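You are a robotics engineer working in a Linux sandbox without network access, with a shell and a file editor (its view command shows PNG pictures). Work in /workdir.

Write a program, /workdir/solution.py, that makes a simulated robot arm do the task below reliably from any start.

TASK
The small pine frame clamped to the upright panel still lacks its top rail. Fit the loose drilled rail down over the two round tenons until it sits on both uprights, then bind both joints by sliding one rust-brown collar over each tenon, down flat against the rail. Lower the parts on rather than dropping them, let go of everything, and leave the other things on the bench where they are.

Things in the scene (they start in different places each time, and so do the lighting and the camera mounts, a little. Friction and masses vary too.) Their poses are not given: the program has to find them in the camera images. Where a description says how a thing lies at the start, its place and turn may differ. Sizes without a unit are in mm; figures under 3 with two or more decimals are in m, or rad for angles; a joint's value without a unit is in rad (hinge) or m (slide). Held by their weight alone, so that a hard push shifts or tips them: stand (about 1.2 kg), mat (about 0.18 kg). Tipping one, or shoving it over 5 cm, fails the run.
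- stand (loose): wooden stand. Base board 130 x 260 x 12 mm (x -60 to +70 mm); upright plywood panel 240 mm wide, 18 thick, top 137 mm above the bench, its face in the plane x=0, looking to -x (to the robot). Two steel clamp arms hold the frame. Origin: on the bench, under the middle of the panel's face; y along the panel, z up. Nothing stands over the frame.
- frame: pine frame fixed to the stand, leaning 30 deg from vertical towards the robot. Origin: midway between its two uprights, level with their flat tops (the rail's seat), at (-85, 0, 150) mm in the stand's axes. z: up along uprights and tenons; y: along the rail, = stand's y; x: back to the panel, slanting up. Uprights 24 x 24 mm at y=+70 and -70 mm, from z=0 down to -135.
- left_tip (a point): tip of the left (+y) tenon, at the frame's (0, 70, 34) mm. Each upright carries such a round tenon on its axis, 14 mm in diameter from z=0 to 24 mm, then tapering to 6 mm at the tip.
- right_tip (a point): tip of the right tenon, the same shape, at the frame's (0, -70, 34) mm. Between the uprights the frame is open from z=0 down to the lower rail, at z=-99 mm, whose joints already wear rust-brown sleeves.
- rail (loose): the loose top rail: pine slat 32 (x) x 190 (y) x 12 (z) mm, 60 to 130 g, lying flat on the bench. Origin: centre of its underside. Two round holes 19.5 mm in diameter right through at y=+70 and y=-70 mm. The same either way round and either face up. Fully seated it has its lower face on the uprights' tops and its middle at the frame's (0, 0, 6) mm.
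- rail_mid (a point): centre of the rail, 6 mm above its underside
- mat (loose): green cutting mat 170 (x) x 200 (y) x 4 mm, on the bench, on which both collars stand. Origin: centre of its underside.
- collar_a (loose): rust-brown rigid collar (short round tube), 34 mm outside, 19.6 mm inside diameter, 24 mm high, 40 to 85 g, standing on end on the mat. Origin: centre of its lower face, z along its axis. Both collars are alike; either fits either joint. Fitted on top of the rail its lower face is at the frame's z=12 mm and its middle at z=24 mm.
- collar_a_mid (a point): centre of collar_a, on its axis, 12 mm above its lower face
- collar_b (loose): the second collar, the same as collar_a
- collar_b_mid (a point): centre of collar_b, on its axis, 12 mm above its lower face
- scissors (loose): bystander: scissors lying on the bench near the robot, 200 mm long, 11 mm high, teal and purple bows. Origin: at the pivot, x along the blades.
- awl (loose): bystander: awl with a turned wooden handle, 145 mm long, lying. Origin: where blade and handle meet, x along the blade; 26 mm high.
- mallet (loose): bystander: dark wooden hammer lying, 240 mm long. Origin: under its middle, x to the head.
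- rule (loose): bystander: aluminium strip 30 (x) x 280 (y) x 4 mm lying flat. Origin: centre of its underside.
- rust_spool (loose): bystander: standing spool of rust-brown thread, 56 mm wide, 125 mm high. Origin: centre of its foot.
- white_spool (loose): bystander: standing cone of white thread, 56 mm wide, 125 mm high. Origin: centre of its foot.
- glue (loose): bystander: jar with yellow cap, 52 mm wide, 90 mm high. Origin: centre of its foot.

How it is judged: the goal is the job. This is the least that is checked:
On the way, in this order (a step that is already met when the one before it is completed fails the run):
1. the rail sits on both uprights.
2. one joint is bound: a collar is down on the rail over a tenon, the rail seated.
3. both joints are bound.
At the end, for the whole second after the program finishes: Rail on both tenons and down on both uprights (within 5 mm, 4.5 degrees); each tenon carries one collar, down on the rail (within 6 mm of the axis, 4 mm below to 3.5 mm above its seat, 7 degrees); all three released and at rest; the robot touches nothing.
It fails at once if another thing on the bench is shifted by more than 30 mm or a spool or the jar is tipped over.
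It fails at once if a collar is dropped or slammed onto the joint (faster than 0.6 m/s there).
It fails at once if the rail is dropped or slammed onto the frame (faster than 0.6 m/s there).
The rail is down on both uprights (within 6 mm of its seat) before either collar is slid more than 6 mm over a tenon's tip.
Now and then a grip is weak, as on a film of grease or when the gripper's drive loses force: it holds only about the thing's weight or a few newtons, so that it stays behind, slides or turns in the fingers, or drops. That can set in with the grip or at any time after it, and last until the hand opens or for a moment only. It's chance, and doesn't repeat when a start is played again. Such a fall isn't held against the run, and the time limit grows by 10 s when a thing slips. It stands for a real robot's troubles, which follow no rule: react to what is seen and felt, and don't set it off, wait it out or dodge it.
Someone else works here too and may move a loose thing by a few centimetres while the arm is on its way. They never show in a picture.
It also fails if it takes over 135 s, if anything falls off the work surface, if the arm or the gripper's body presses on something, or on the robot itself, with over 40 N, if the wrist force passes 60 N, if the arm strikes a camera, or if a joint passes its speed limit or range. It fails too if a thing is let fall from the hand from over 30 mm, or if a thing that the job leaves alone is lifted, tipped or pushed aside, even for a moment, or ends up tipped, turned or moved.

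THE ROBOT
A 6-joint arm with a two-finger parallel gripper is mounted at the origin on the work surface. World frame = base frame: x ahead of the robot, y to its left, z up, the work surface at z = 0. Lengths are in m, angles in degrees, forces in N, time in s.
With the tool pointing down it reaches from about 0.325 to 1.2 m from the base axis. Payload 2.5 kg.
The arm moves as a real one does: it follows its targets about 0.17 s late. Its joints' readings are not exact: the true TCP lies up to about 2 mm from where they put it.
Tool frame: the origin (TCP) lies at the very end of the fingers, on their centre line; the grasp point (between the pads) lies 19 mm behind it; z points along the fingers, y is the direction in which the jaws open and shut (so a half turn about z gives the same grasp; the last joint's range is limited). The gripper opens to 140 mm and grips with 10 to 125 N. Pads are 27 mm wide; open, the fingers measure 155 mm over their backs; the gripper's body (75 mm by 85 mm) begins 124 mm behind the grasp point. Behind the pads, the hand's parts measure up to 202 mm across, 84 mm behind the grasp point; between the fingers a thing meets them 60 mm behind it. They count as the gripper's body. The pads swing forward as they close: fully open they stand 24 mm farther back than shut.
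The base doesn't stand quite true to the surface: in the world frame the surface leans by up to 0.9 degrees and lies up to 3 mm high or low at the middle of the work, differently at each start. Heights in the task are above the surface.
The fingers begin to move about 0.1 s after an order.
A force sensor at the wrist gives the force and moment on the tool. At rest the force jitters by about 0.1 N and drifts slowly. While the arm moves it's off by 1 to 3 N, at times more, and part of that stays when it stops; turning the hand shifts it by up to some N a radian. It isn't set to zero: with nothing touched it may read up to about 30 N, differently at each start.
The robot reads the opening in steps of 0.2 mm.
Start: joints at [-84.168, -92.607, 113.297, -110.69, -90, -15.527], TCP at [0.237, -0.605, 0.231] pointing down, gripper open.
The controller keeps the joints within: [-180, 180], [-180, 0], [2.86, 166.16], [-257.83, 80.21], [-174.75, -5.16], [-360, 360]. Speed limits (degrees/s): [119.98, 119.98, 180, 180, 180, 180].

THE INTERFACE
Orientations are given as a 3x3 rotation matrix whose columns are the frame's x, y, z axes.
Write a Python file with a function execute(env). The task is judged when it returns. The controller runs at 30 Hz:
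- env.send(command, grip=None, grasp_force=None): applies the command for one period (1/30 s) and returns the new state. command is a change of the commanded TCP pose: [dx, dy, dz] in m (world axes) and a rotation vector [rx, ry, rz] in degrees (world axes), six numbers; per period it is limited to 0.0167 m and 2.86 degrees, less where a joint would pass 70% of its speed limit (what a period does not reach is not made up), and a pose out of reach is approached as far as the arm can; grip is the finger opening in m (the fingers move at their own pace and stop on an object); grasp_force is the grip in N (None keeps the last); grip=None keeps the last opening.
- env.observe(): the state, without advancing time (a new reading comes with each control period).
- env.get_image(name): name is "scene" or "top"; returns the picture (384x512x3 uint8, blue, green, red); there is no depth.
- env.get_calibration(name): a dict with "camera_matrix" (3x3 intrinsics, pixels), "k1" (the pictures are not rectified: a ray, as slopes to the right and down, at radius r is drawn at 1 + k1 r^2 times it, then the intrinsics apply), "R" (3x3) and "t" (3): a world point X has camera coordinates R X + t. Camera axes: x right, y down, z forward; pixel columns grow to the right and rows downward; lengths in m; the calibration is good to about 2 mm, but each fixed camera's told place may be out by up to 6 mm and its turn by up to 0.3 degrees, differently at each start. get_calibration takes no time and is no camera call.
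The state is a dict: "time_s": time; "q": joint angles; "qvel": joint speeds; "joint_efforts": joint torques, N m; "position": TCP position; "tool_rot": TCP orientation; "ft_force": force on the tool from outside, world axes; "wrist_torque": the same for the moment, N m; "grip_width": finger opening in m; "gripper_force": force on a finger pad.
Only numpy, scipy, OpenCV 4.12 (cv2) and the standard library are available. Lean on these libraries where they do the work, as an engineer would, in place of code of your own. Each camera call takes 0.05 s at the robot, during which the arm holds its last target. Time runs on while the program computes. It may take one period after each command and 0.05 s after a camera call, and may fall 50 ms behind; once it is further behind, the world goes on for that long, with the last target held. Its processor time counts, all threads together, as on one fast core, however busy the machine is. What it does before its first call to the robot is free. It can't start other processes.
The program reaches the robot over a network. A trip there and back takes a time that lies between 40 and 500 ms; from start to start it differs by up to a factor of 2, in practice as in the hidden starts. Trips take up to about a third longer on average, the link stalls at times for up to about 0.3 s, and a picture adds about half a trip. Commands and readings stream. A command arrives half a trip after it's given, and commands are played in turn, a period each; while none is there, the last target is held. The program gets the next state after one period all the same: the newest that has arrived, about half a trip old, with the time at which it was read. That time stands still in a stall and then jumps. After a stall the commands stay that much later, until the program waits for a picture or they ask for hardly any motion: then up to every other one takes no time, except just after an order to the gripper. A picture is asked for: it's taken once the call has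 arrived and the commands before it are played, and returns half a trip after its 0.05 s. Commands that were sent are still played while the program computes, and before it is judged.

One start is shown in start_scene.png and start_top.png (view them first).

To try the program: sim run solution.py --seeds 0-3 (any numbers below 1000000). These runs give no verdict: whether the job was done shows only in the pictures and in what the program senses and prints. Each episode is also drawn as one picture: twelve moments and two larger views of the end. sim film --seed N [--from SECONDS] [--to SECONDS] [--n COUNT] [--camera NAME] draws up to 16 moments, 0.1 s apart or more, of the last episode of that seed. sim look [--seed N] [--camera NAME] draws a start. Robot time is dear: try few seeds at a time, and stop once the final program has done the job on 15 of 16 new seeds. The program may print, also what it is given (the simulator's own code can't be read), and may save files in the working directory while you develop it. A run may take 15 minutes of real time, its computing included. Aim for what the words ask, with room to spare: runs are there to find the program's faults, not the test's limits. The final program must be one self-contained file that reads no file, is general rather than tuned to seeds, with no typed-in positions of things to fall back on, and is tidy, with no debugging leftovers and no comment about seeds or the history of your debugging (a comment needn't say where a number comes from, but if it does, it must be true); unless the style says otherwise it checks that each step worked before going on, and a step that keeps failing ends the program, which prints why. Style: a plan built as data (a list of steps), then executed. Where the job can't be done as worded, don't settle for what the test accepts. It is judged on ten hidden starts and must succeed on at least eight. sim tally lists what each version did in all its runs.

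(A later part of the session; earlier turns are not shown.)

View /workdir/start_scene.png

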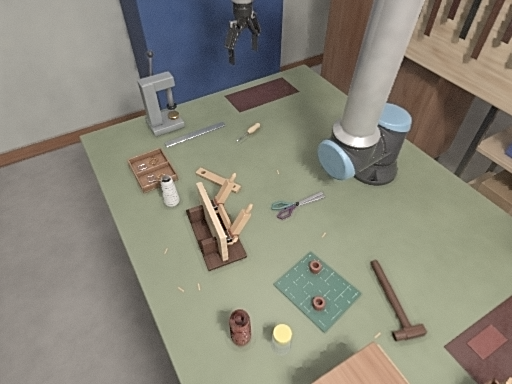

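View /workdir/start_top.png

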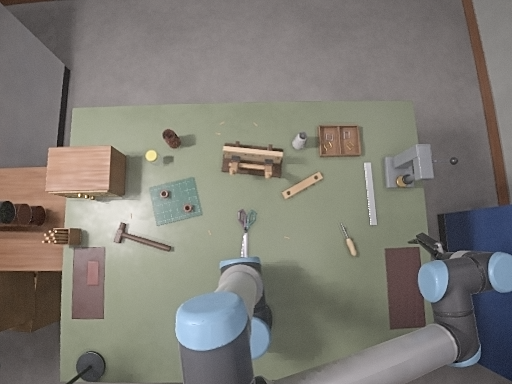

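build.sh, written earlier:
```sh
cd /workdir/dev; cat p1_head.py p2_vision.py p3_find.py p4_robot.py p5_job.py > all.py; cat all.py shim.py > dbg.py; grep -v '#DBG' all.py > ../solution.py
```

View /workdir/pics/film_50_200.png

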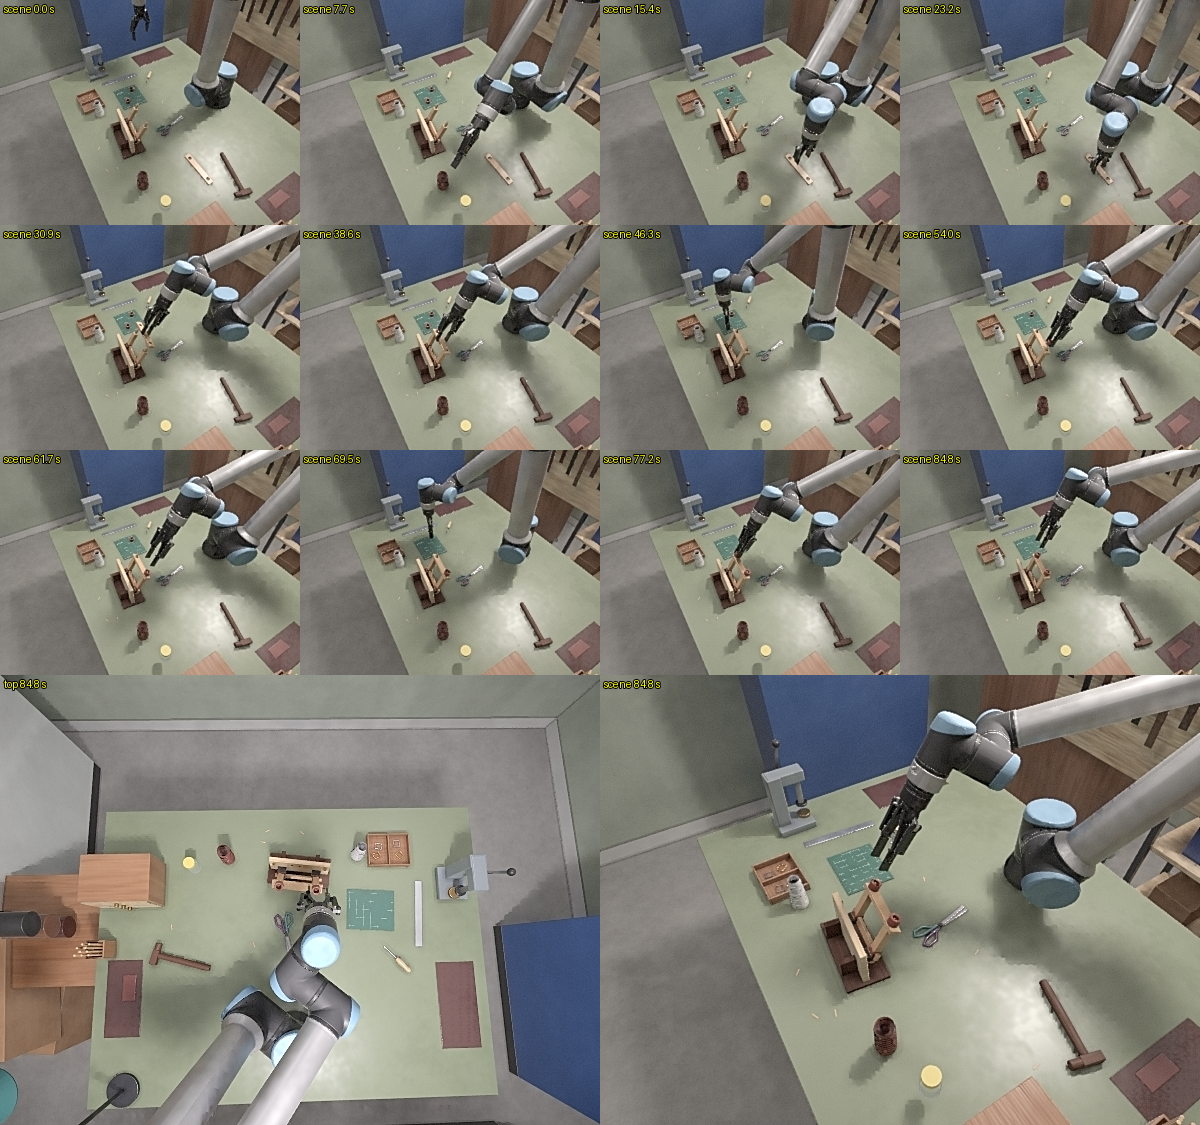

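```bash
cd /workdir && cat > dev/ends.py <<'EOF'
import sys,glob,cv2,numpy as np
rows=[]
for s in sys.argv[1:]:
    f=sorted(glob.glob(f'/workdir/pics/film_*_{s}.png'),key=lambda p:int(p.split('_')[-2]))[-1]
    im=cv2.imread(f);top,sc=im[675:,:600],im[675:,600:]
    a=cv2.resize(top[140:270,215:385],None,fx=3,fy=3,interpolation=cv2.INTER_CUBIC)
    b=cv2.resize(sc[150:345,150:405],(510,390),interpolation=cv2.INTER_CUBIC)
    r=np.hstack([a,b]);cv2.putText(r,s,(5,25),0,0.9,(0,255,255),2);rows.append(r)
if len(rows)%2: rows.append(rows[0]*0)
cv2.imwrite('/workdir/dev/ends.png',np.vstack([np.hstack(rows[i:i+2]) for i in range(0,len(rows),2)]))
EOF
python3 dev/ends.py 200 201 202 203; sim run solution.py --seeds 204-207
```

View /workdir/dev/ends.png

```text
seed 204: ran (78.54 s, 6.77 s of it while the program computed)
  peaks (forces smoothed over 0.04 s; joint_speed as a share of its limit): {'wrist_N': 26.59, 'joint_speed': 0.59}
  printed:
      4.9 s  calibrate (right side): done
      8.0 s  calibrate (left side): done
      8.0 s  survey (bench): done
     24.6 s  pick (rail): done
     27.8 s  line_up (rail): done
     34.3 s  lower (rail): done
     37.2 s  let_go (rail): done
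     45.3 s  pick (collar_a): done
     48.8 s  line_up (collar_a): done
     54.3 s  lower (collar_a): done
     57.2 s  let_go (collar_a): done
     65.2 s  pick (collar_b): done
     68.5 s  line_up (collar_b): done
     73.8 s  lower (collar_b): done
     76.7 s  let_go (collar_b): done
    The rail and both collars were seen on their seats.
seed 205: ran (76.22 s, 7.16 s of it while the program computed)
  peaks (forces smoothed over 0.04 s; joint_speed as a share of its limit): {'wrist_N': 28.97, 'joint_speed': 0.59}; upsets: ['rail was moved 21 mm at 12.5 s']
  printed:
      4.5 s  calibrate (right side): done
      7.7 s  calibrate (left side): done
      7.7 s  survey (bench): done
     25.7 s  pick (rail): done
     28.4 s  line_up (rail): done
     35.0 s  lower (rail): done
     37.6 s  let_go (rail): done
     45.2 s  pick (collar_a): done
     48.4 s  line_up (collar_a): done
     53.8 s  lower (collar_a): done
     56.3 s  let_go (collar_a): done
     63.7 s  pick (collar_b): done
     66.5 s  line_up (collar_b): done
     71.8 s  lower (collar_b): done
     74.4 s  let_go (collar_b): done
    The rail and both collars were seen on their seats.
seed 206: ran (74.07 s, 7.83 s of it while the program computed)
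  peaks (forces smoothed over 0.04 s; joint_speed as a share of its limit): {'wrist_N': 24.57, 'joint_speed': 0.59}; upsets: ['rail was moved 22 mm at 13.6 s']
  printed:
      4.0 s  calibrate (right side): done
      7.5 s  calibrate (left side): done
      7.5 s  survey (bench): done
     25.3 s  pick (rail): done
     28.3 s  line_up (rail): done
     34.5 s  lower (rail): done
     37.0 s  let_go (rail): done
     44.1 s  pick (collar_a): done
     47.2 s  line_up (collar_a): done
     52.2 s  lower (collar_a): done
     54.7 s  let_go (collar_a): done
     61.7 s  pick (collar_b): done
     64.8 s  line_up (collar_b): done
     69.8 s  lower (collar_b): done
     72.3 s  let_go (collar_b): done
    The rail and both collars were seen on their seats.
seed 207: ran (83.78 s, 6.8 s of it while the program computed)
  peaks (forces smoothed over 0.04 s; joint_speed as a share of its limit): {'wrist_N': 24.29, 'joint_speed': 0.58}; upsets: ['rail was moved 16 mm at 2.7 s']
  printed:
      4.5 s  calibrate (right side): done
      8.1 s  calibrate (left side): done
      8.1 s  survey (bench): done
     28.5 s  pick (rail): done
     31.6 s  line_up (rail): done
     38.2 s  lower (rail): done
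     41.0 s  let_go (rail): done
     48.5 s  pick (collar_a): done
     52.1 s  line_up (collar_a): done
     58.4 s  lower (collar_a): done
     61.3 s  let_go (collar_a): done
     68.8 s  pick (collar_b): done
     72.5 s  line_up (collar_b): done
     79.2 s  lower (collar_b): done
     82.0 s  let_go (collar_b): done
    The rail and both collars were seen on their seats.
seed 204 drawn, picture: /workdir/pics/film_54_204.png
seed 205 drawn, picture: /workdir/pics/film_54_205.png
seed 206 drawn, picture: /workdir/pics/film_54_206.png
seed 207 drawn, picture: /workdir/pics/film_54_207.png
4 run
```

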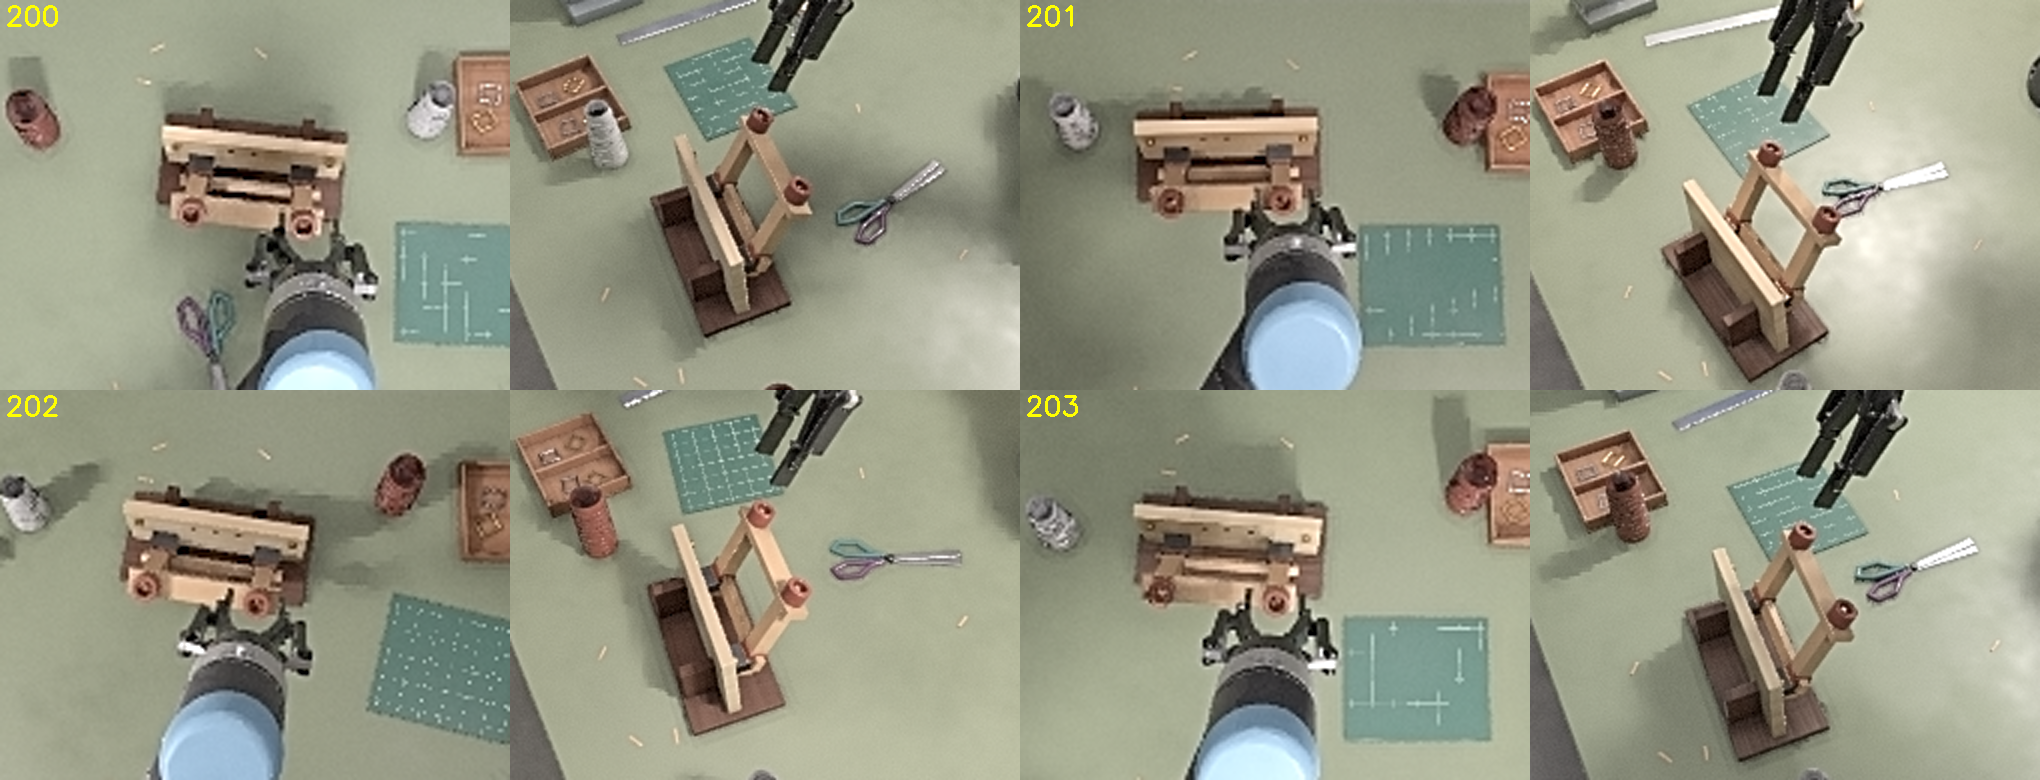

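```bash
cd /workdir && sim run solution.py --seeds 208-211 | grep -v ": done"; python3 dev/ends.py 204 205 206 207 208 209 210 211
```

View /workdir/dev/ends.png

```text
seed 208: ran (74.05 s, 6.91 s of it while the program computed)
  peaks (forces smoothed over 0.04 s; joint_speed as a share of its limit): {'wrist_N': 33.14, 'joint_speed': 0.59}
  printed:
    The rail and both collars were seen on their seats.
seed 209: ran (76.42 s, 6.92 s of it while the program computed)
  peaks (forces smoothed over 0.04 s; joint_speed as a share of its limit): {'wrist_N': 32.07, 'joint_speed': 0.59}
  printed:
    The rail and both collars were seen on their seats.
seed 210: stopped at 17.85 s: the force at the wrist passed 60 N (17.85 s, 3.89 s of it while the program computed)
  peaks (forces smoothed over 0.04 s; joint_speed as a share of its limit): {'wrist_N': 65.26, 'joint_speed': 0.58}; upsets: ['rail was moved 23 mm at 13.1 s']
  printed:
seed 211: ran (96.01 s, 7.89 s of it while the program computed)
  peaks (forces smoothed over 0.04 s; joint_speed as a share of its limit): {'wrist_N': 25.74, 'joint_speed': 0.59}; upsets: ['rail was moved 22 mm at 12.3 s']
  printed:
     67.3 s  pick (collar_b) failed: collar_b has slipped
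     90.5 s  let_go (collar_b) failed: collar_b is not seen on its seat
    The rail and both collars were seen on their seats.
seed 208 drawn, picture: /workdir/pics/film_58_208.png
seed 209 drawn, picture: /workdir/pics/film_58_209.png
seed 210 drawn, picture: /workdir/pics/film_58_210.png
seed 211 drawn, picture: /workdir/pics/film_58_211.png
4 run
```

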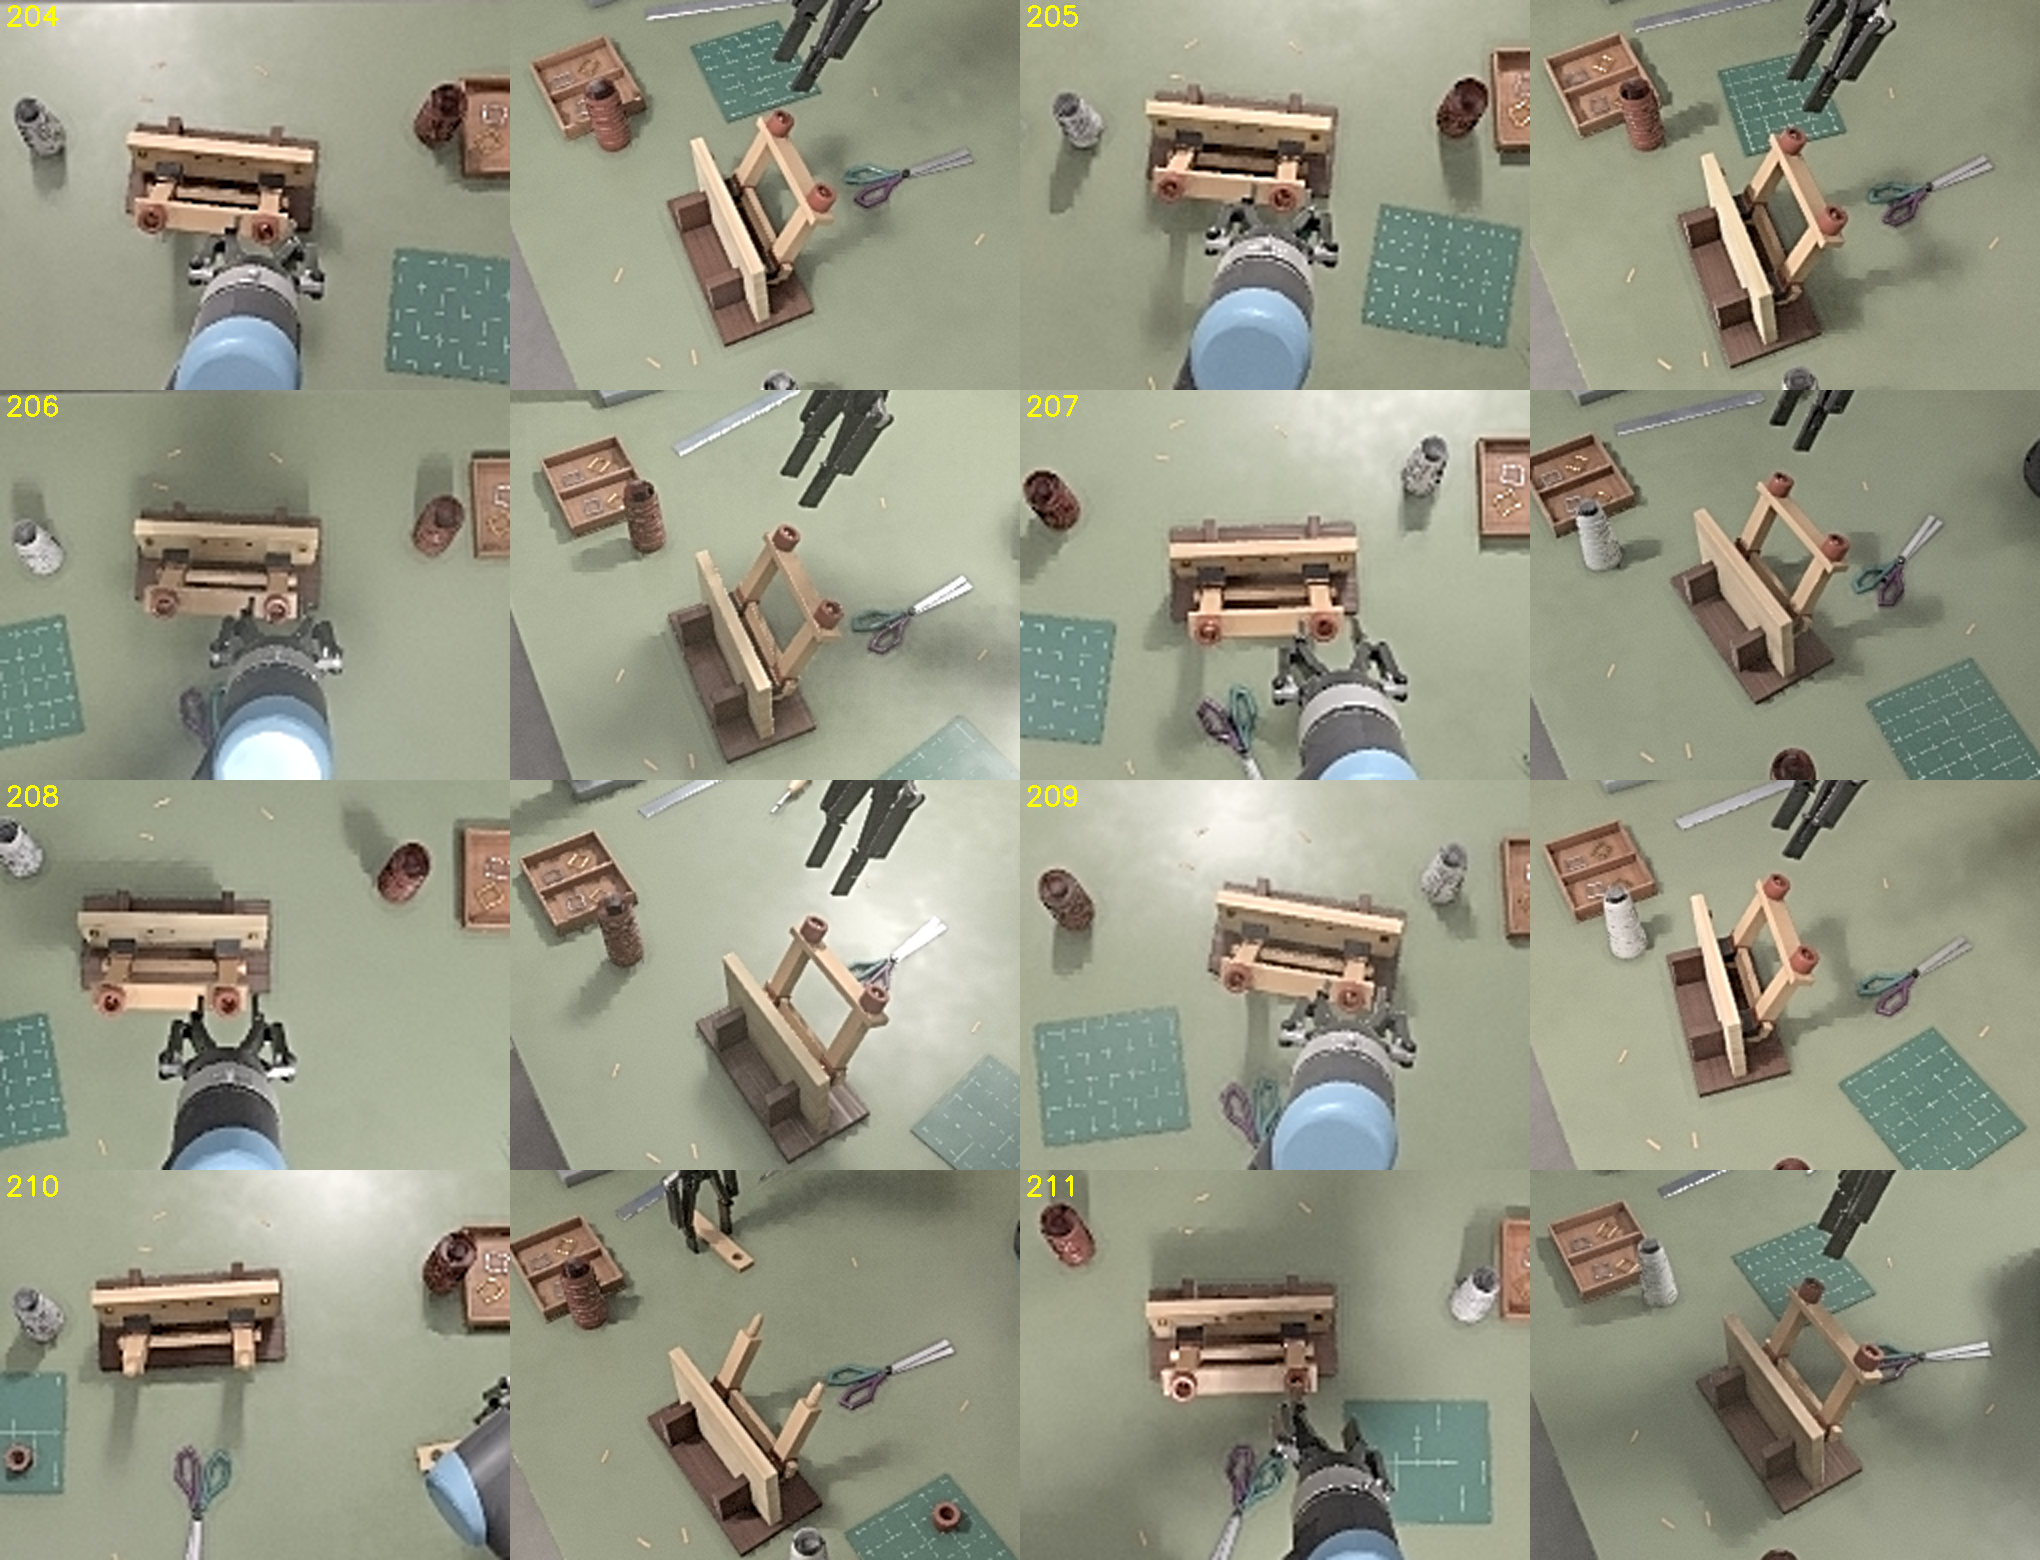

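```bash
cd /workdir && sim film --seed 210 --from 14 --to 17.85 --n 12 --camera scene; sim film --seed 211 --from 62 --to 96 --n 16 --camera scene; sim run dev/dbg.py --seeds 210; ls -t dev/rec | head -3; cat dev/force.py; cat dev/build.sh
```

```text
picture: /workdir/pics/part_3_210.png
picture: /workdir/pics/part_4_211.png
seed 210: stopped at 18.07 s: the force at the wrist passed 60 N (18.07 s, 4.13 s of it while the program computed)
  peaks (forces smoothed over 0.04 s; joint_speed as a share of its limit): {'wrist_N': 85.57, 'joint_speed': 0.58}; upsets: ['rail was moved 23 mm at 13.2 s']
  printed:
    tag 0.4444
    cal scene 0.62 [-0.0227 -0.0019  0.0113]
    cal top 0.78 [-0.0021 -0.008  -0.0001]
      4.2 s  calibrate (right side): done
    cal scene 0.67 [-0.0135 -0.0024  0.0075]
    cal top 0.78 [-0.002   0.     -0.0003]
      7.4 s  calibrate (left side): done
      find stand bench 0.79 2.0 [701.0, 55.2, -0.1] [-0.0, -0.1, 3.0]
      find rail bench 0.87 2.0 [532.2, -347.8, 5.9] [-0.0, -0.0, 8.9]
      find collar_a bench 0.83 2.0 [508.0, 293.8, 14.3] [-0.0, 0.0, 0.3]
      find collar_b bench 0.85 2.0 [596.5, 382.8, 14.6] [-0.0, -0.0, -1.0]
      7.4 s  survey (bench): done
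      find rail bench 0.76 1.0 [510.2, -354.3, 5.9] [-0.0, -0.0, 8.6]
      shift [-21.9  -6.3   2.8  -0.1  -0.   -0.3]
      find rail bench 0.8 1.19 [509.5, -356.1, 5.9] [-0.0, -0.0, 9.5]
      shift [-0.8 -1.7  0.5 -0.  -0.   0.9]
seed 210 drawn, picture: /workdir/pics/film_59_210.png
1 run
0.4444.pkl
0.4738.pkl
0.4321.pkl
import sys
exec(open('/workdir/dev/lib.py').read())
cal,looks,log=load(sys.argv[1]);t0,t1=map(float,sys.argv[2:4]);k=int(sys.argv[4]) if len(sys.argv)>4 else 3
S=[l for l in log if t0<l[2]['time_s']<t1];f0=S[0][2]['ft_force'];m0=S[0][2]['wrist_torque']
np.set_printoptions(precision=2,formatter={'float':'{:6.2f}'.format})
for T,g,s in S[::k]:
    R=s['tool_rot'];print('%.2f'%s['time_s'],s['position']*1000,'lead %5.1f'%((T[:3,3]-s['position'])@R[:,2]*1000),'F',R.T@(s['ft_force']-f0),'M',R.T@(s['wrist_torque']-m0),'w %.1f %.1f'%(s['grip_width']*1000,s['gripper_force']))
cd /workdir/dev; cat p1_head.py p2_vision.py p3_find.py p4_robot.py p5_job.py > all.py; cat all.py shim.py > dbg.py; grep -v '#DBG' all.py > ../solution.py
```

```bash
cd /workdir && python3 dev/force.py 0.4444 16.8 19 1; cat dev/lib.py dev/show.py dev/shim.py; python3 dev/show.py 0.4444
```

View /workdir/dev/a.png

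View /workdir/pics/part_4_211.png

```text
16.92 [498.67 -381.98  30.22] lead  -0.0 F [  0.00   0.00   0.00] M [  0.00   0.00   0.00] w 66.0 0.0
16.92 [498.67 -381.98  30.22] lead   0.1 F [  0.00   0.00   0.00] M [  0.00   0.00   0.00] w 66.0 0.0
16.93 [498.66 -381.98  30.23] lead   0.7 F [  0.04  -0.06  -0.10] M [  0.01   0.00   0.01] w 66.0 0.0
16.97 [498.66 -382.00  30.23] lead   1.7 F [ -0.09  -0.02  -0.19] M [  0.01  -0.01   0.01] w 66.0 0.0
17.00 [498.66 -382.00  30.23] lead   3.0 F [  0.04   0.07  -0.06] M [  0.00   0.00   0.00] w 66.0 0.0
17.11 [498.66 -381.99  30.24] lead   4.5 F [ -0.09  -0.04  -0.17] M [  0.01  -0.00   0.00] w 66.0 0.0
17.14 [498.70 -382.00  30.26] lead   6.1 F [ -0.05  -0.01  -0.13] M [  0.01   0.01  -0.00] w 66.0 0.0
17.18 [498.66 -381.96  30.23] lead   7.5 F [ -0.16  -0.13  -0.17] M [  0.01   0.00   0.01] w 66.0 0.0
17.21 [498.69 -381.99  30.26] lead   9.1 F [  0.01   0.00  -0.15] M [  0.00  -0.00  -0.00] w 66.0 0.0
17.24 [498.66 -381.99  30.22] lead  10.6 F [ -0.08  -0.02  -0.12] M [  0.00   0.00  -0.01] w 66.0 0.0
17.27 [498.71 -381.96  30.23] lead  12.1 F [ -0.03   0.03  -0.24] M [ -0.01   0.01   0.00] w 66.0 0.0
17.31 [498.79 -381.85  30.16] lead  13.5 F [  0.23   0.19  -0.25] M [ -0.01   0.02   0.02] w 66.0 0.0
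17.34 [498.93 -381.62  29.99] lead  14.9 F [  0.23   0.38  -0.18] M [ -0.02   0.05   0.01] w 66.0 0.0
17.38 [499.12 -381.15  29.61] lead  16.0 F [  0.43   0.17  -0.30] M [ -0.03   0.06  -0.00] w 66.0 0.0
17.41 [499.48 -380.37  29.01] lead  17.1 F [  0.12   0.39  -0.13] M [ -0.02   0.07  -0.01] w 66.0 0.0
17.44 [499.95 -379.27  28.19] lead  18.2 F [  0.22   0.11  -0.66] M [ -0.02   0.05   0.00] w 66.0 0.0
17.47 [500.34 -378.31  27.46] lead  19.8 F [ -0.44  -0.44  -0.42] M [ -0.00   0.01  -0.00] w 66.0 0.0
17.50 [500.87 -376.95  26.44] lead  21.4 F [  0.04  -0.74   0.02] M [ -0.01   0.01   0.01] w 66.0 0.0
17.51 [501.04 -376.61  26.17] lead  23.8 F [  0.10  -0.61  -0.14] M [ -0.01   0.02  -0.01] w 66.0 0.0
17.57 [502.17 -373.81  24.08] lead  24.4 F [  0.40   0.07  -0.26] M [ -0.01   0.02   0.00] w 66.0 0.0
17.57 [502.34 -373.44  23.79] lead  26.8 F [  0.57   0.38  -0.17] M [ -0.00   0.03   0.01] w 66.0 0.0
17.58 [502.51 -372.99  23.44] lead  29.1 F [  0.32   0.16  -0.31] M [ -0.00   0.02   0.01] w 66.0 0.0
17.62 [503.26 -371.23  22.12] lead  30.4 F [ -0.00  -0.10  -0.11] M [ -0.01   0.02   0.00] w 66.0 0.0
17.65 [504.02 -369.36  20.71] lead  31.6 F [  0.01  -0.24  -0.70] M [ -0.00   0.01   0.02] w 66.0 0.0
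17.68 [504.84 -367.46  19.27] lead  32.3 F [ -0.22   0.12  -0.41] M [  0.01   0.01   0.00] w 66.0 0.0
17.77 [506.77 -362.74  15.53] lead  30.0 F [ -0.22   0.18  -0.61] M [  0.02  -0.04   0.00] w 66.0 0.0
17.80 [507.44 -361.12  13.94] lead  29.0 F [ -0.86  -0.01  -1.42] M [  0.04  -0.05   0.00] w 66.0 0.0
17.82 [507.77 -360.43  13.13] lead  28.4 F [ -0.79  -0.39  -0.73] M [  0.04  -0.06   0.00] w 66.0 0.0
17.85 [508.30 -359.17  11.30] lead  26.6 F [ -0.63  -0.26  -0.18] M [  0.04  -0.06   0.00] w 66.0 0.0
17.88 [508.68 -358.26   9.26] lead  24.5 F [ -0.56  -0.05   0.25] M [  0.04  -0.04   0.00] w 66.0 0.0
17.94 [509.11 -357.24   5.28] lead  20.5 F [ -0.94   0.12  -0.32] M [  0.03  -0.04   0.00] w 66.0 0.0
import pickle,glob,time,os
os.environ['OPENBLAS_NUM_THREADS']='1'
exec(open('/workdir/dev/all.py').read())
cv2.setNumThreads(1)
np.set_printoptions(linewidth=200,suppress=True,precision=3)
def overlay(sc,look,pics,cam,name,size=75,z=4,centre=None):
    v=look.views[cam];c=v.lens.pixels(sc.relative(name,cam)[:3,3] if centre is None else carried(sc.relative(name,cam),np.array(centre))).round().astype(int)
    low=np.clip(c-size//2,0,PICTURE_SIZE-size);high=low+size
    sub=(grid(range(z),range(z))[:,::-1]+.5)/z-.5
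    d=Drawing(v.lens,low,high,sub)
    for n,b in sc.bodies.items():
        if b.solids and sc.knows(n): d.add(b.solids,sc.relative(n,cam))
    m=d.material.reshape(size,size,z,z).transpose(0,2,1,3).reshape(size*z,size*z)
    im=cv2.resize(pics[cam][d.window],None,fx=z,fy=z,interpolation=cv2.INTER_CUBIC)
    e=(m!=np.roll(m,1,0))|(m!=np.roll(m,1,1));u=cv2.dilate((m==1).astype(np.uint8),np.ones((3,3)))>0
    im[e&~u]=(0,0,255);im[e&u]=(255,100,0)
    a=cv2.resize(v.arm[d.window].astype(np.uint8),None,fx=z,fy=z,interpolation=cv2.INTER_NEAREST)
    im[(a!=np.roll(a,1,0))|(a!=np.roll(a,1,1))]=(0,255,255)
    return im
def sheet(T,n,f):
    T=T+[T[0]*0]*(-len(T)%n);cv2.imwrite(f,np.vstack([np.hstack(T[i:i+n]) for i in range(0,len(T),n)]))
def load(tag):
    R=[];f=open('/workdir/dev/rec/%s.pkl'%tag,'rb')
    while True:
        try:R.append(pickle.load(f))
        except Exception:break
    cal=R[0][1];looks=[];log=[]
    for r in R:
        if r[0]=='look':looks.append(dict(pics=r[1],tool=r[2],opening=r[3],before=r[4],t=r[5]))
        if r[0]=='after':looks[-1]['after']=r[1]
        if r[0]=='log':log+=r[1]
    for a,b in zip(looks,looks[1:]):a.setdefault('after',b['before'])
    looks[-1].setdefault('after',looks[-1]['before'])
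    return cal,looks,log
def revive(cal,L,which='after'):
    sc=Scene(cal)
    def put():
        m,P,B=L[which];sc.mean,sc.covariance=m.copy(),P.copy()
        for n,(p,a) in B.items():sc.bodies[n].parent,sc.bodies[n].anchor=p,a
    put();l=sc.take(L['pics'],L['tool'],L['opening'])
    if which=='after' and np.allclose(L['after'][2]['hand'][1],L['tool']):put()
    return sc,l
import sys
exec(open('/workdir/dev/lib.py').read())
cal,looks,log=load(sys.argv[1]);t0,t1=(map(float,sys.argv[2:4]) if len(sys.argv)>2 else (1.5,999))
T=[]
for L in looks:
    if not t0<L['t']<t1: continue
    sc,l=revive(cal,L)
    for c in CAMERAS:
        if c not in L['pics']: T.append(np.zeros((300,300,3),np.uint8));continue
        im=overlay(sc,l,L['pics'],c,'hand',75,4,(0,0,.04));cv2.putText(im,'%.1f'%L['t'],(5,20),0,.6,(255,255,255),2);T.append(im)
sheet(T,6,'dev/a.png')

import pickle as _pk, traceback as _tb
_execute=execute
def execute(env):
    tag='%.4f'%env.get_calibration('scene')['t'][0];print('tag',tag)
    f=open('/workdir/dev/rec/%s.pkl'%tag,'wb');log=[]
    def dump(*a): _pk.dump(a,f);f.flush()
    dump('cal',{n:env.get_calibration(n) for n in CAMERAS})
    def snap(sc): return sc.mean.copy(),sc.covariance.copy(),{n:(b.parent,b.anchor) for n,b in sc.bodies.items()}
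    _take=Scene.take;_send=Robot.send;st={'sc':None}
    def take(self,pictures,tool,opening):
        dump('look',pictures,tool,opening,snap(self),env.observe()['time_s']);st['sc']=self
        return _take(self,pictures,tool,opening)
    def send(self,target):
        if st['sc'] is not None: dump('after',snap(st['sc']));st['sc']=None
        _send(self,target);log.append((target,self.opening,self.state))
        if len(log)>=5: dump('log',list(log));log.clear()
    Scene.take=take;Robot.send=send
    try: _execute(env)
    finally:
        if st['sc'] is not None: dump('after',snap(st['sc']))
        dump('log',log);Scene.take=_take;Robot.send=_send
```

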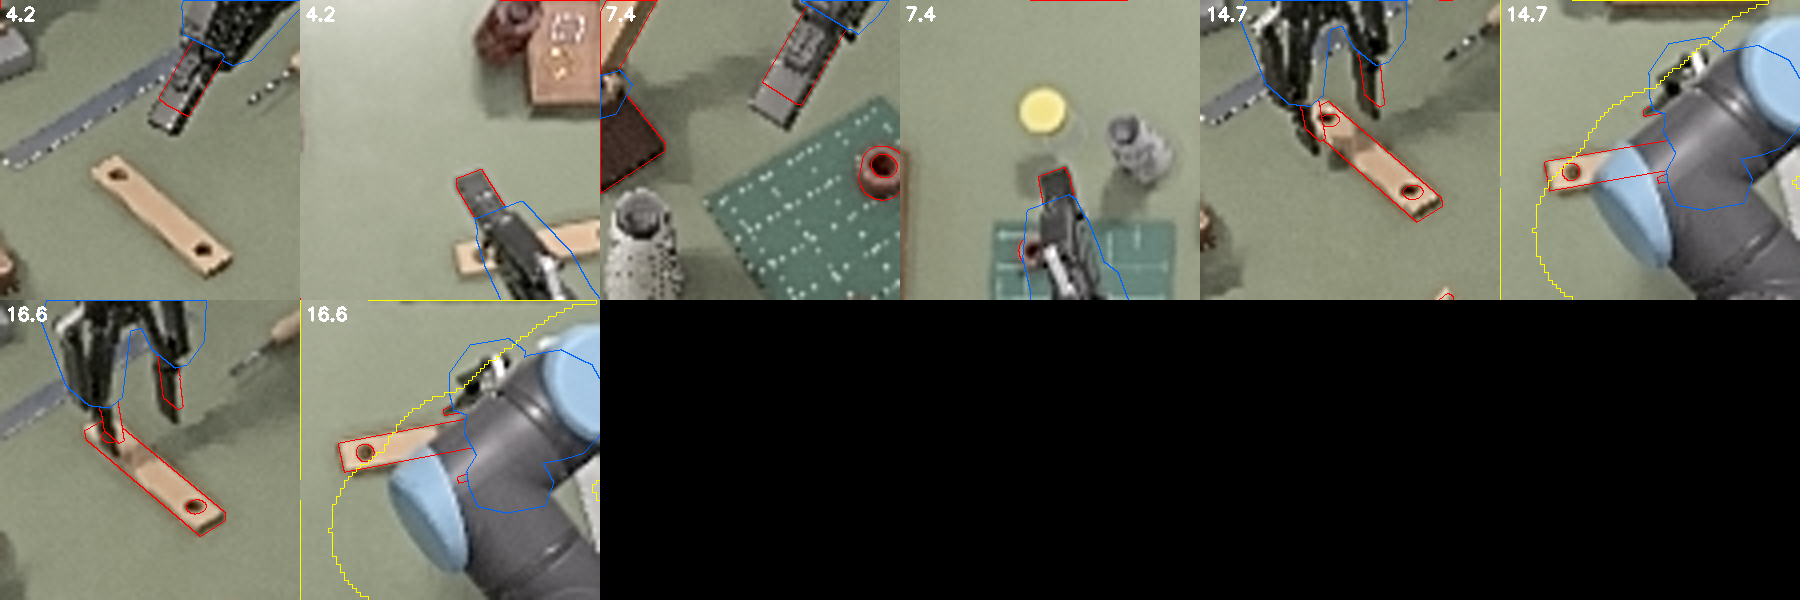

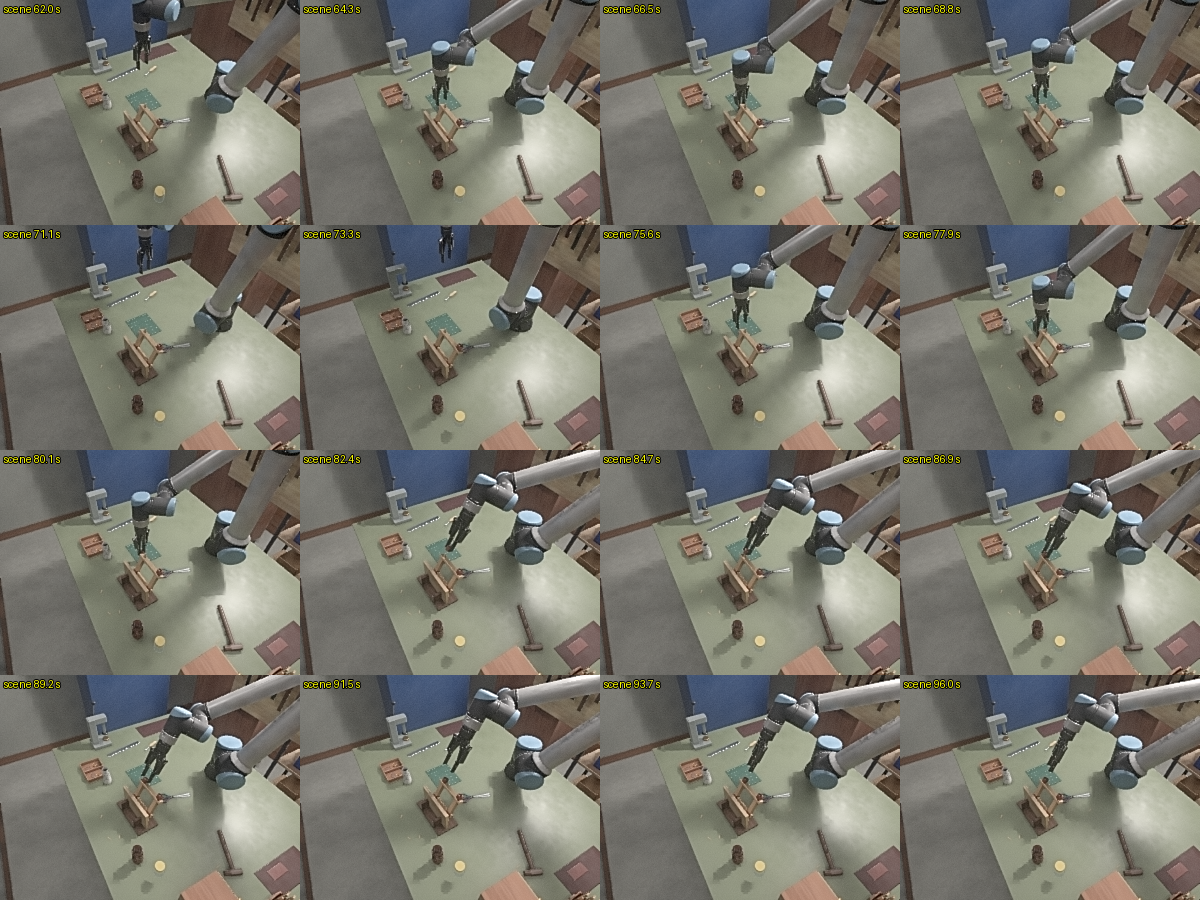

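```bash
cd /workdir && ls dev/rec | wc -l && cat > dev/t20.py <<'EOF'
exec(open('/workdir/dev/lib.py').read())
import os
T=[];keep=[]
for f in sorted(glob.glob('/workdir/dev/rec/*.pkl')):
    tag=os.path.basename(f)[:-4]
    try: cal,looks,log=load(tag)
    except Exception as e: continue
    Ls=[L for L in looks if L['opening']<0.004 and L['t']<16 and len(L['pics'])==2]
    if len(Ls)<2: continue
    keep.append((tag,cal,looks[0],Ls,looks[-1]['after']))
    for L in Ls:
        sc=Scene(cal)
        for c in CAMERAS:
            p=sc.lenses[c].pixels(carried(inv(sc.pose(c))@L['tool'],np.array([0,0,-.02]))).round().astype(int)
            cr=L['pics'][c][p[1]-18:p[1]+18,p[0]-18:p[0]+18];y=cv2.cvtColor(cr,cv2.COLOR_BGR2YCrCb).astype(float)
            cb=np.clip((y[...,2]-100)*7,0,255).astype(np.uint8)
            im=cv2.resize(np.vstack([cr,np.dstack([cb]*3)]),None,fx=2.5,fy=2.5,interpolation=cv2.INTER_CUBIC);cv2.putText(im,tag[2:],(2,10),0,.35,(0,255,255),1);T.append(im)
pickle.dump(keep,open('/workdir/dev/cals.pkl','wb'));print(len(keep))
sheet(T,20,'dev/a.png')
EOF
python3 dev/t20.py
```

View /workdir/dev/a.png

```text
22
21
```

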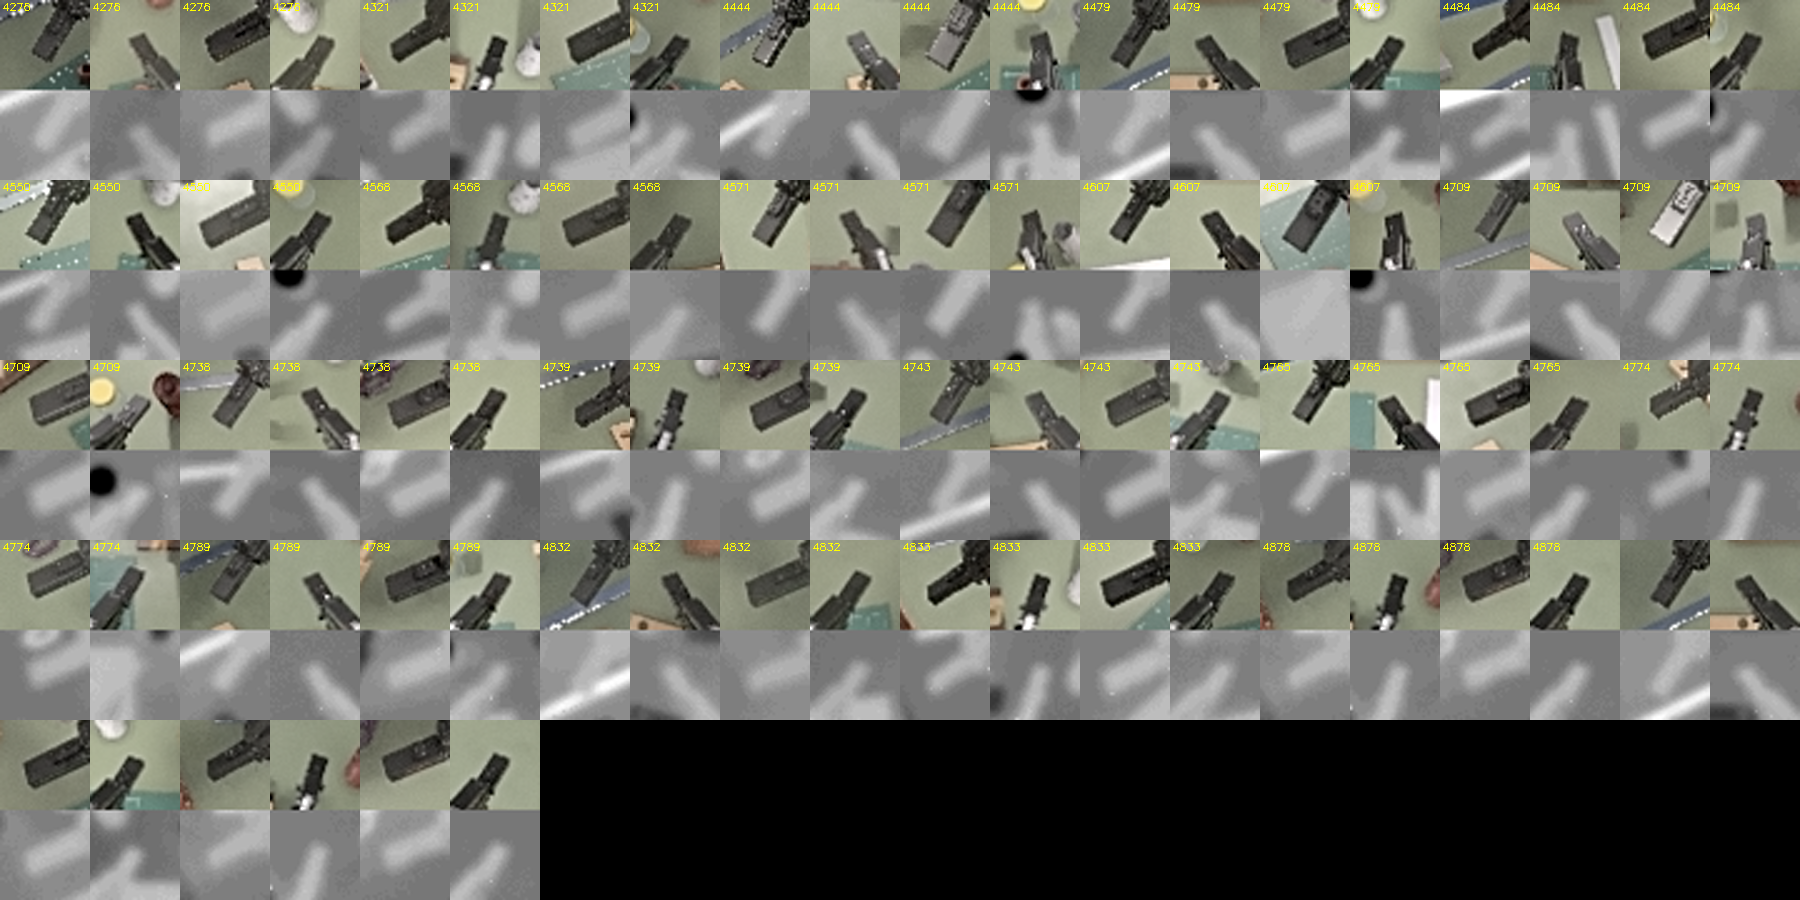

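```bash
cd /workdir && cp -r dev/all.py dev/all_v18.py && mkdir -p dev/bak && cp dev/p[1-5]_*.py dev/bak/ && cat > dev/t21.py <<'EOF'
exec(open('/workdir/dev/lib.py').read())
K=pickle.load(open('/workdir/dev/cals.pkl','rb'))
for tag,cal,L0,Ls,fin in K:
    y=cv2.cvtColor(L0['pics']['top'],cv2.COLOR_BGR2YCrCb)[120:300,100:400].reshape(-1,3);s=cv2.cvtColor(L0['pics']['scene'],cv2.COLOR_BGR2YCrCb)[130:330,180:400].reshape(-1,3)
    print(tag,np.median(y,0),np.median(s,0))
EOF
python3 dev/t21.py; grep -n "COLOURS\|PALETTE\|CHANNEL_\|WEIGHTS\|\.soft\b\|\.image\b\|backdrop" dev/p[1-5]_*.py; python3 -c "
import cv2,numpy as np
a=np.random.rand(20,20,6).astype('f');m=np.random.rand(3,4,2).astype('f')*15
r=cv2.remap(a,m,None,cv2.INTER_LINEAR);print(r.shape,np.abs(r[...,3:]-cv2.remap(a[...,3:].copy(),m,None,cv2.INTER_LINEAR)).max())"
```

```text
0.4276 [161. 128. 117.] [149. 128. 118.]
0.4321 [156. 127. 117.] [139. 129. 120.]
0.4444 [149. 127. 118.] [137. 128. 117.]
0.4479 [161. 127. 116.] [161. 128. 117.]
0.4484 [164. 128. 116.] [153. 129. 116.]
0.4550 [134. 127. 118.] [139. 128. 120.]
0.4568 [148. 127. 118.] [155. 129. 118.]
0.4571 [147. 129. 118.] [154. 128. 117.]
0.4607 [145. 129. 118.] [149. 129. 120.]
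0.4709 [150. 128. 118.] [133. 128. 118.]
0.4738 [157. 129. 117.] [169. 129. 116.]
0.4739 [134. 127. 119.] [142. 129. 117.]
0.4743 [153. 127. 117.] [149. 128. 116.]
0.4765 [149. 129. 118.] [157. 128. 119.]
0.4774 [138. 127. 118.] [150. 127. 117.]
0.4789 [153. 127. 119.] [136. 127. 118.]
0.4832 [138. 128. 118.] [159. 127. 118.]
0.4833 [156. 127. 116.] [144. 128. 120.]
0.4878 [140. 127. 118.] [151. 128. 117.]
L1 [161. 127. 116.] [161. 128. 117.]
L2 [140. 127. 118.] [151. 128. 117.]
dev/p1_head.py:87:COLOURS = {"bench": (135, 125), "unknown": (90, 132), "pine": (170, 146), "plywood": (170, 141),
dev/p1_head.py:90:MATERIALS = list(COLOURS)
dev/p2_vision.py:6:CHANNEL_BLUR = (0.75, 1.45)     # pixels; the pictures' colour is softer than their brightness
dev/p2_vision.py:9:WOOD_WEIGHTS, PAD_WEIGHTS = np.float32([0.45, 5]), np.float32([1, 5])
dev/p2_vision.py:10:CHANNEL_NOISE = (14.0, 2.0)     # how far a pixel may differ from the fitted drawing
dev/p2_vision.py:131:        self.image = cv2.cvtColor(picture, cv2.COLOR_BGR2YCrCb)[..., :2].astype(np.float32)
dev/p2_vision.py:132:        self.image[..., 0] = blur(self.image[..., 0].copy(), 0.65)
dev/p2_vision.py:133:        self.soft = blur(self.image, 0.8)
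dev/p2_vision.py:176:        for channel, (sigma, noise) in enumerate(zip(CHANNEL_BLUR, CHANNEL_NOISE)):
dev/p2_vision.py:177:            seen = self.image[drawing.window][..., channel]
dev/p2_vision.py:201:    PALETTE = np.array(list(COLOURS.values()), np.float32)
dev/p2_vision.py:205:    def __init__(self, view, weights, backdrop, solids, at, others):
dev/p2_vision.py:216:        painted = (self.PALETTE[drawing.material] * known[..., None]).mean(2)
dev/p2_vision.py:221:        backdrop = backdrop.copy()
dev/p2_vision.py:233:            backdrop[other.window] *= 1 - share
dev/p2_vision.py:234:            backdrop[other.window] += self.softened(self.PALETTE[material] * nearer[..., None])
dev/p2_vision.py:235:        self.layers = np.dstack([view.soft, backdrop])
dev/p2_vision.py:240:                          for c, sigma in enumerate(CHANNEL_BLUR)])
dev/p2_vision.py:243:        """For poses in camera axes: how alike (up to 1) the changes from the backdrop are that
dev/p2_vision.py:291:        plain = np.full((*PICTURE_SIZE[::-1], 2), COLOURS["bench"], np.float32)
dev/p2_vision.py:292:        self.backdrops = {name: plain for name in CAMERAS}
dev/p2_vision.py:382:        weights = PAD_WEIGHTS if name == "hand" else WOOD_WEIGHTS
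dev/p2_vision.py:383:        patterns = [(Pattern(look.views[camera], weights, self.backdrops[camera],
dev/p2_vision.py:442:    def learn_backdrops(self, look):
dev/p2_vision.py:452:            surroundings = filled(view.soft, ~covered, 5)
dev/p2_vision.py:453:            surroundings[surroundings[..., 1] < 100] = COLOURS["bench"]   # too far in to be filled
dev/p2_vision.py:454:            self.backdrops[camera] = np.where(covered[..., None], surroundings, view.soft)
dev/p3_find.py:53:    """Which points look redder than the backdrop in some picture and are not in another collar."""
dev/p3_find.py:57:        result |= (view.soft - scene.backdrops[camera])[index][:, 1] > 7
dev/p5_job.py:58:    backdrop = scene.backdrops["top"].clip(0, 255).astype(np.uint8)
dev/p5_job.py:60:                     for channel in cv2.split(backdrop)]) > (40, 4)
dev/p5_job.py:197:            behind = cv2.remap(view.image, np.float32([pixels]), None, cv2.INTER_LINEAR)[0]
dev/p5_job.py:198:            plain = np.median(behind[:, 0]), COLOURS["bench"][1]
dev/p5_job.py:199:            total += np.abs(behind - plain).mean(0) @ PAD_WEIGHTS + max(100 - plain[0], 0)
dev/p5_job.py:222:    job.scene.learn_backdrops(look)
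(3, 4, 6) 0.0
```

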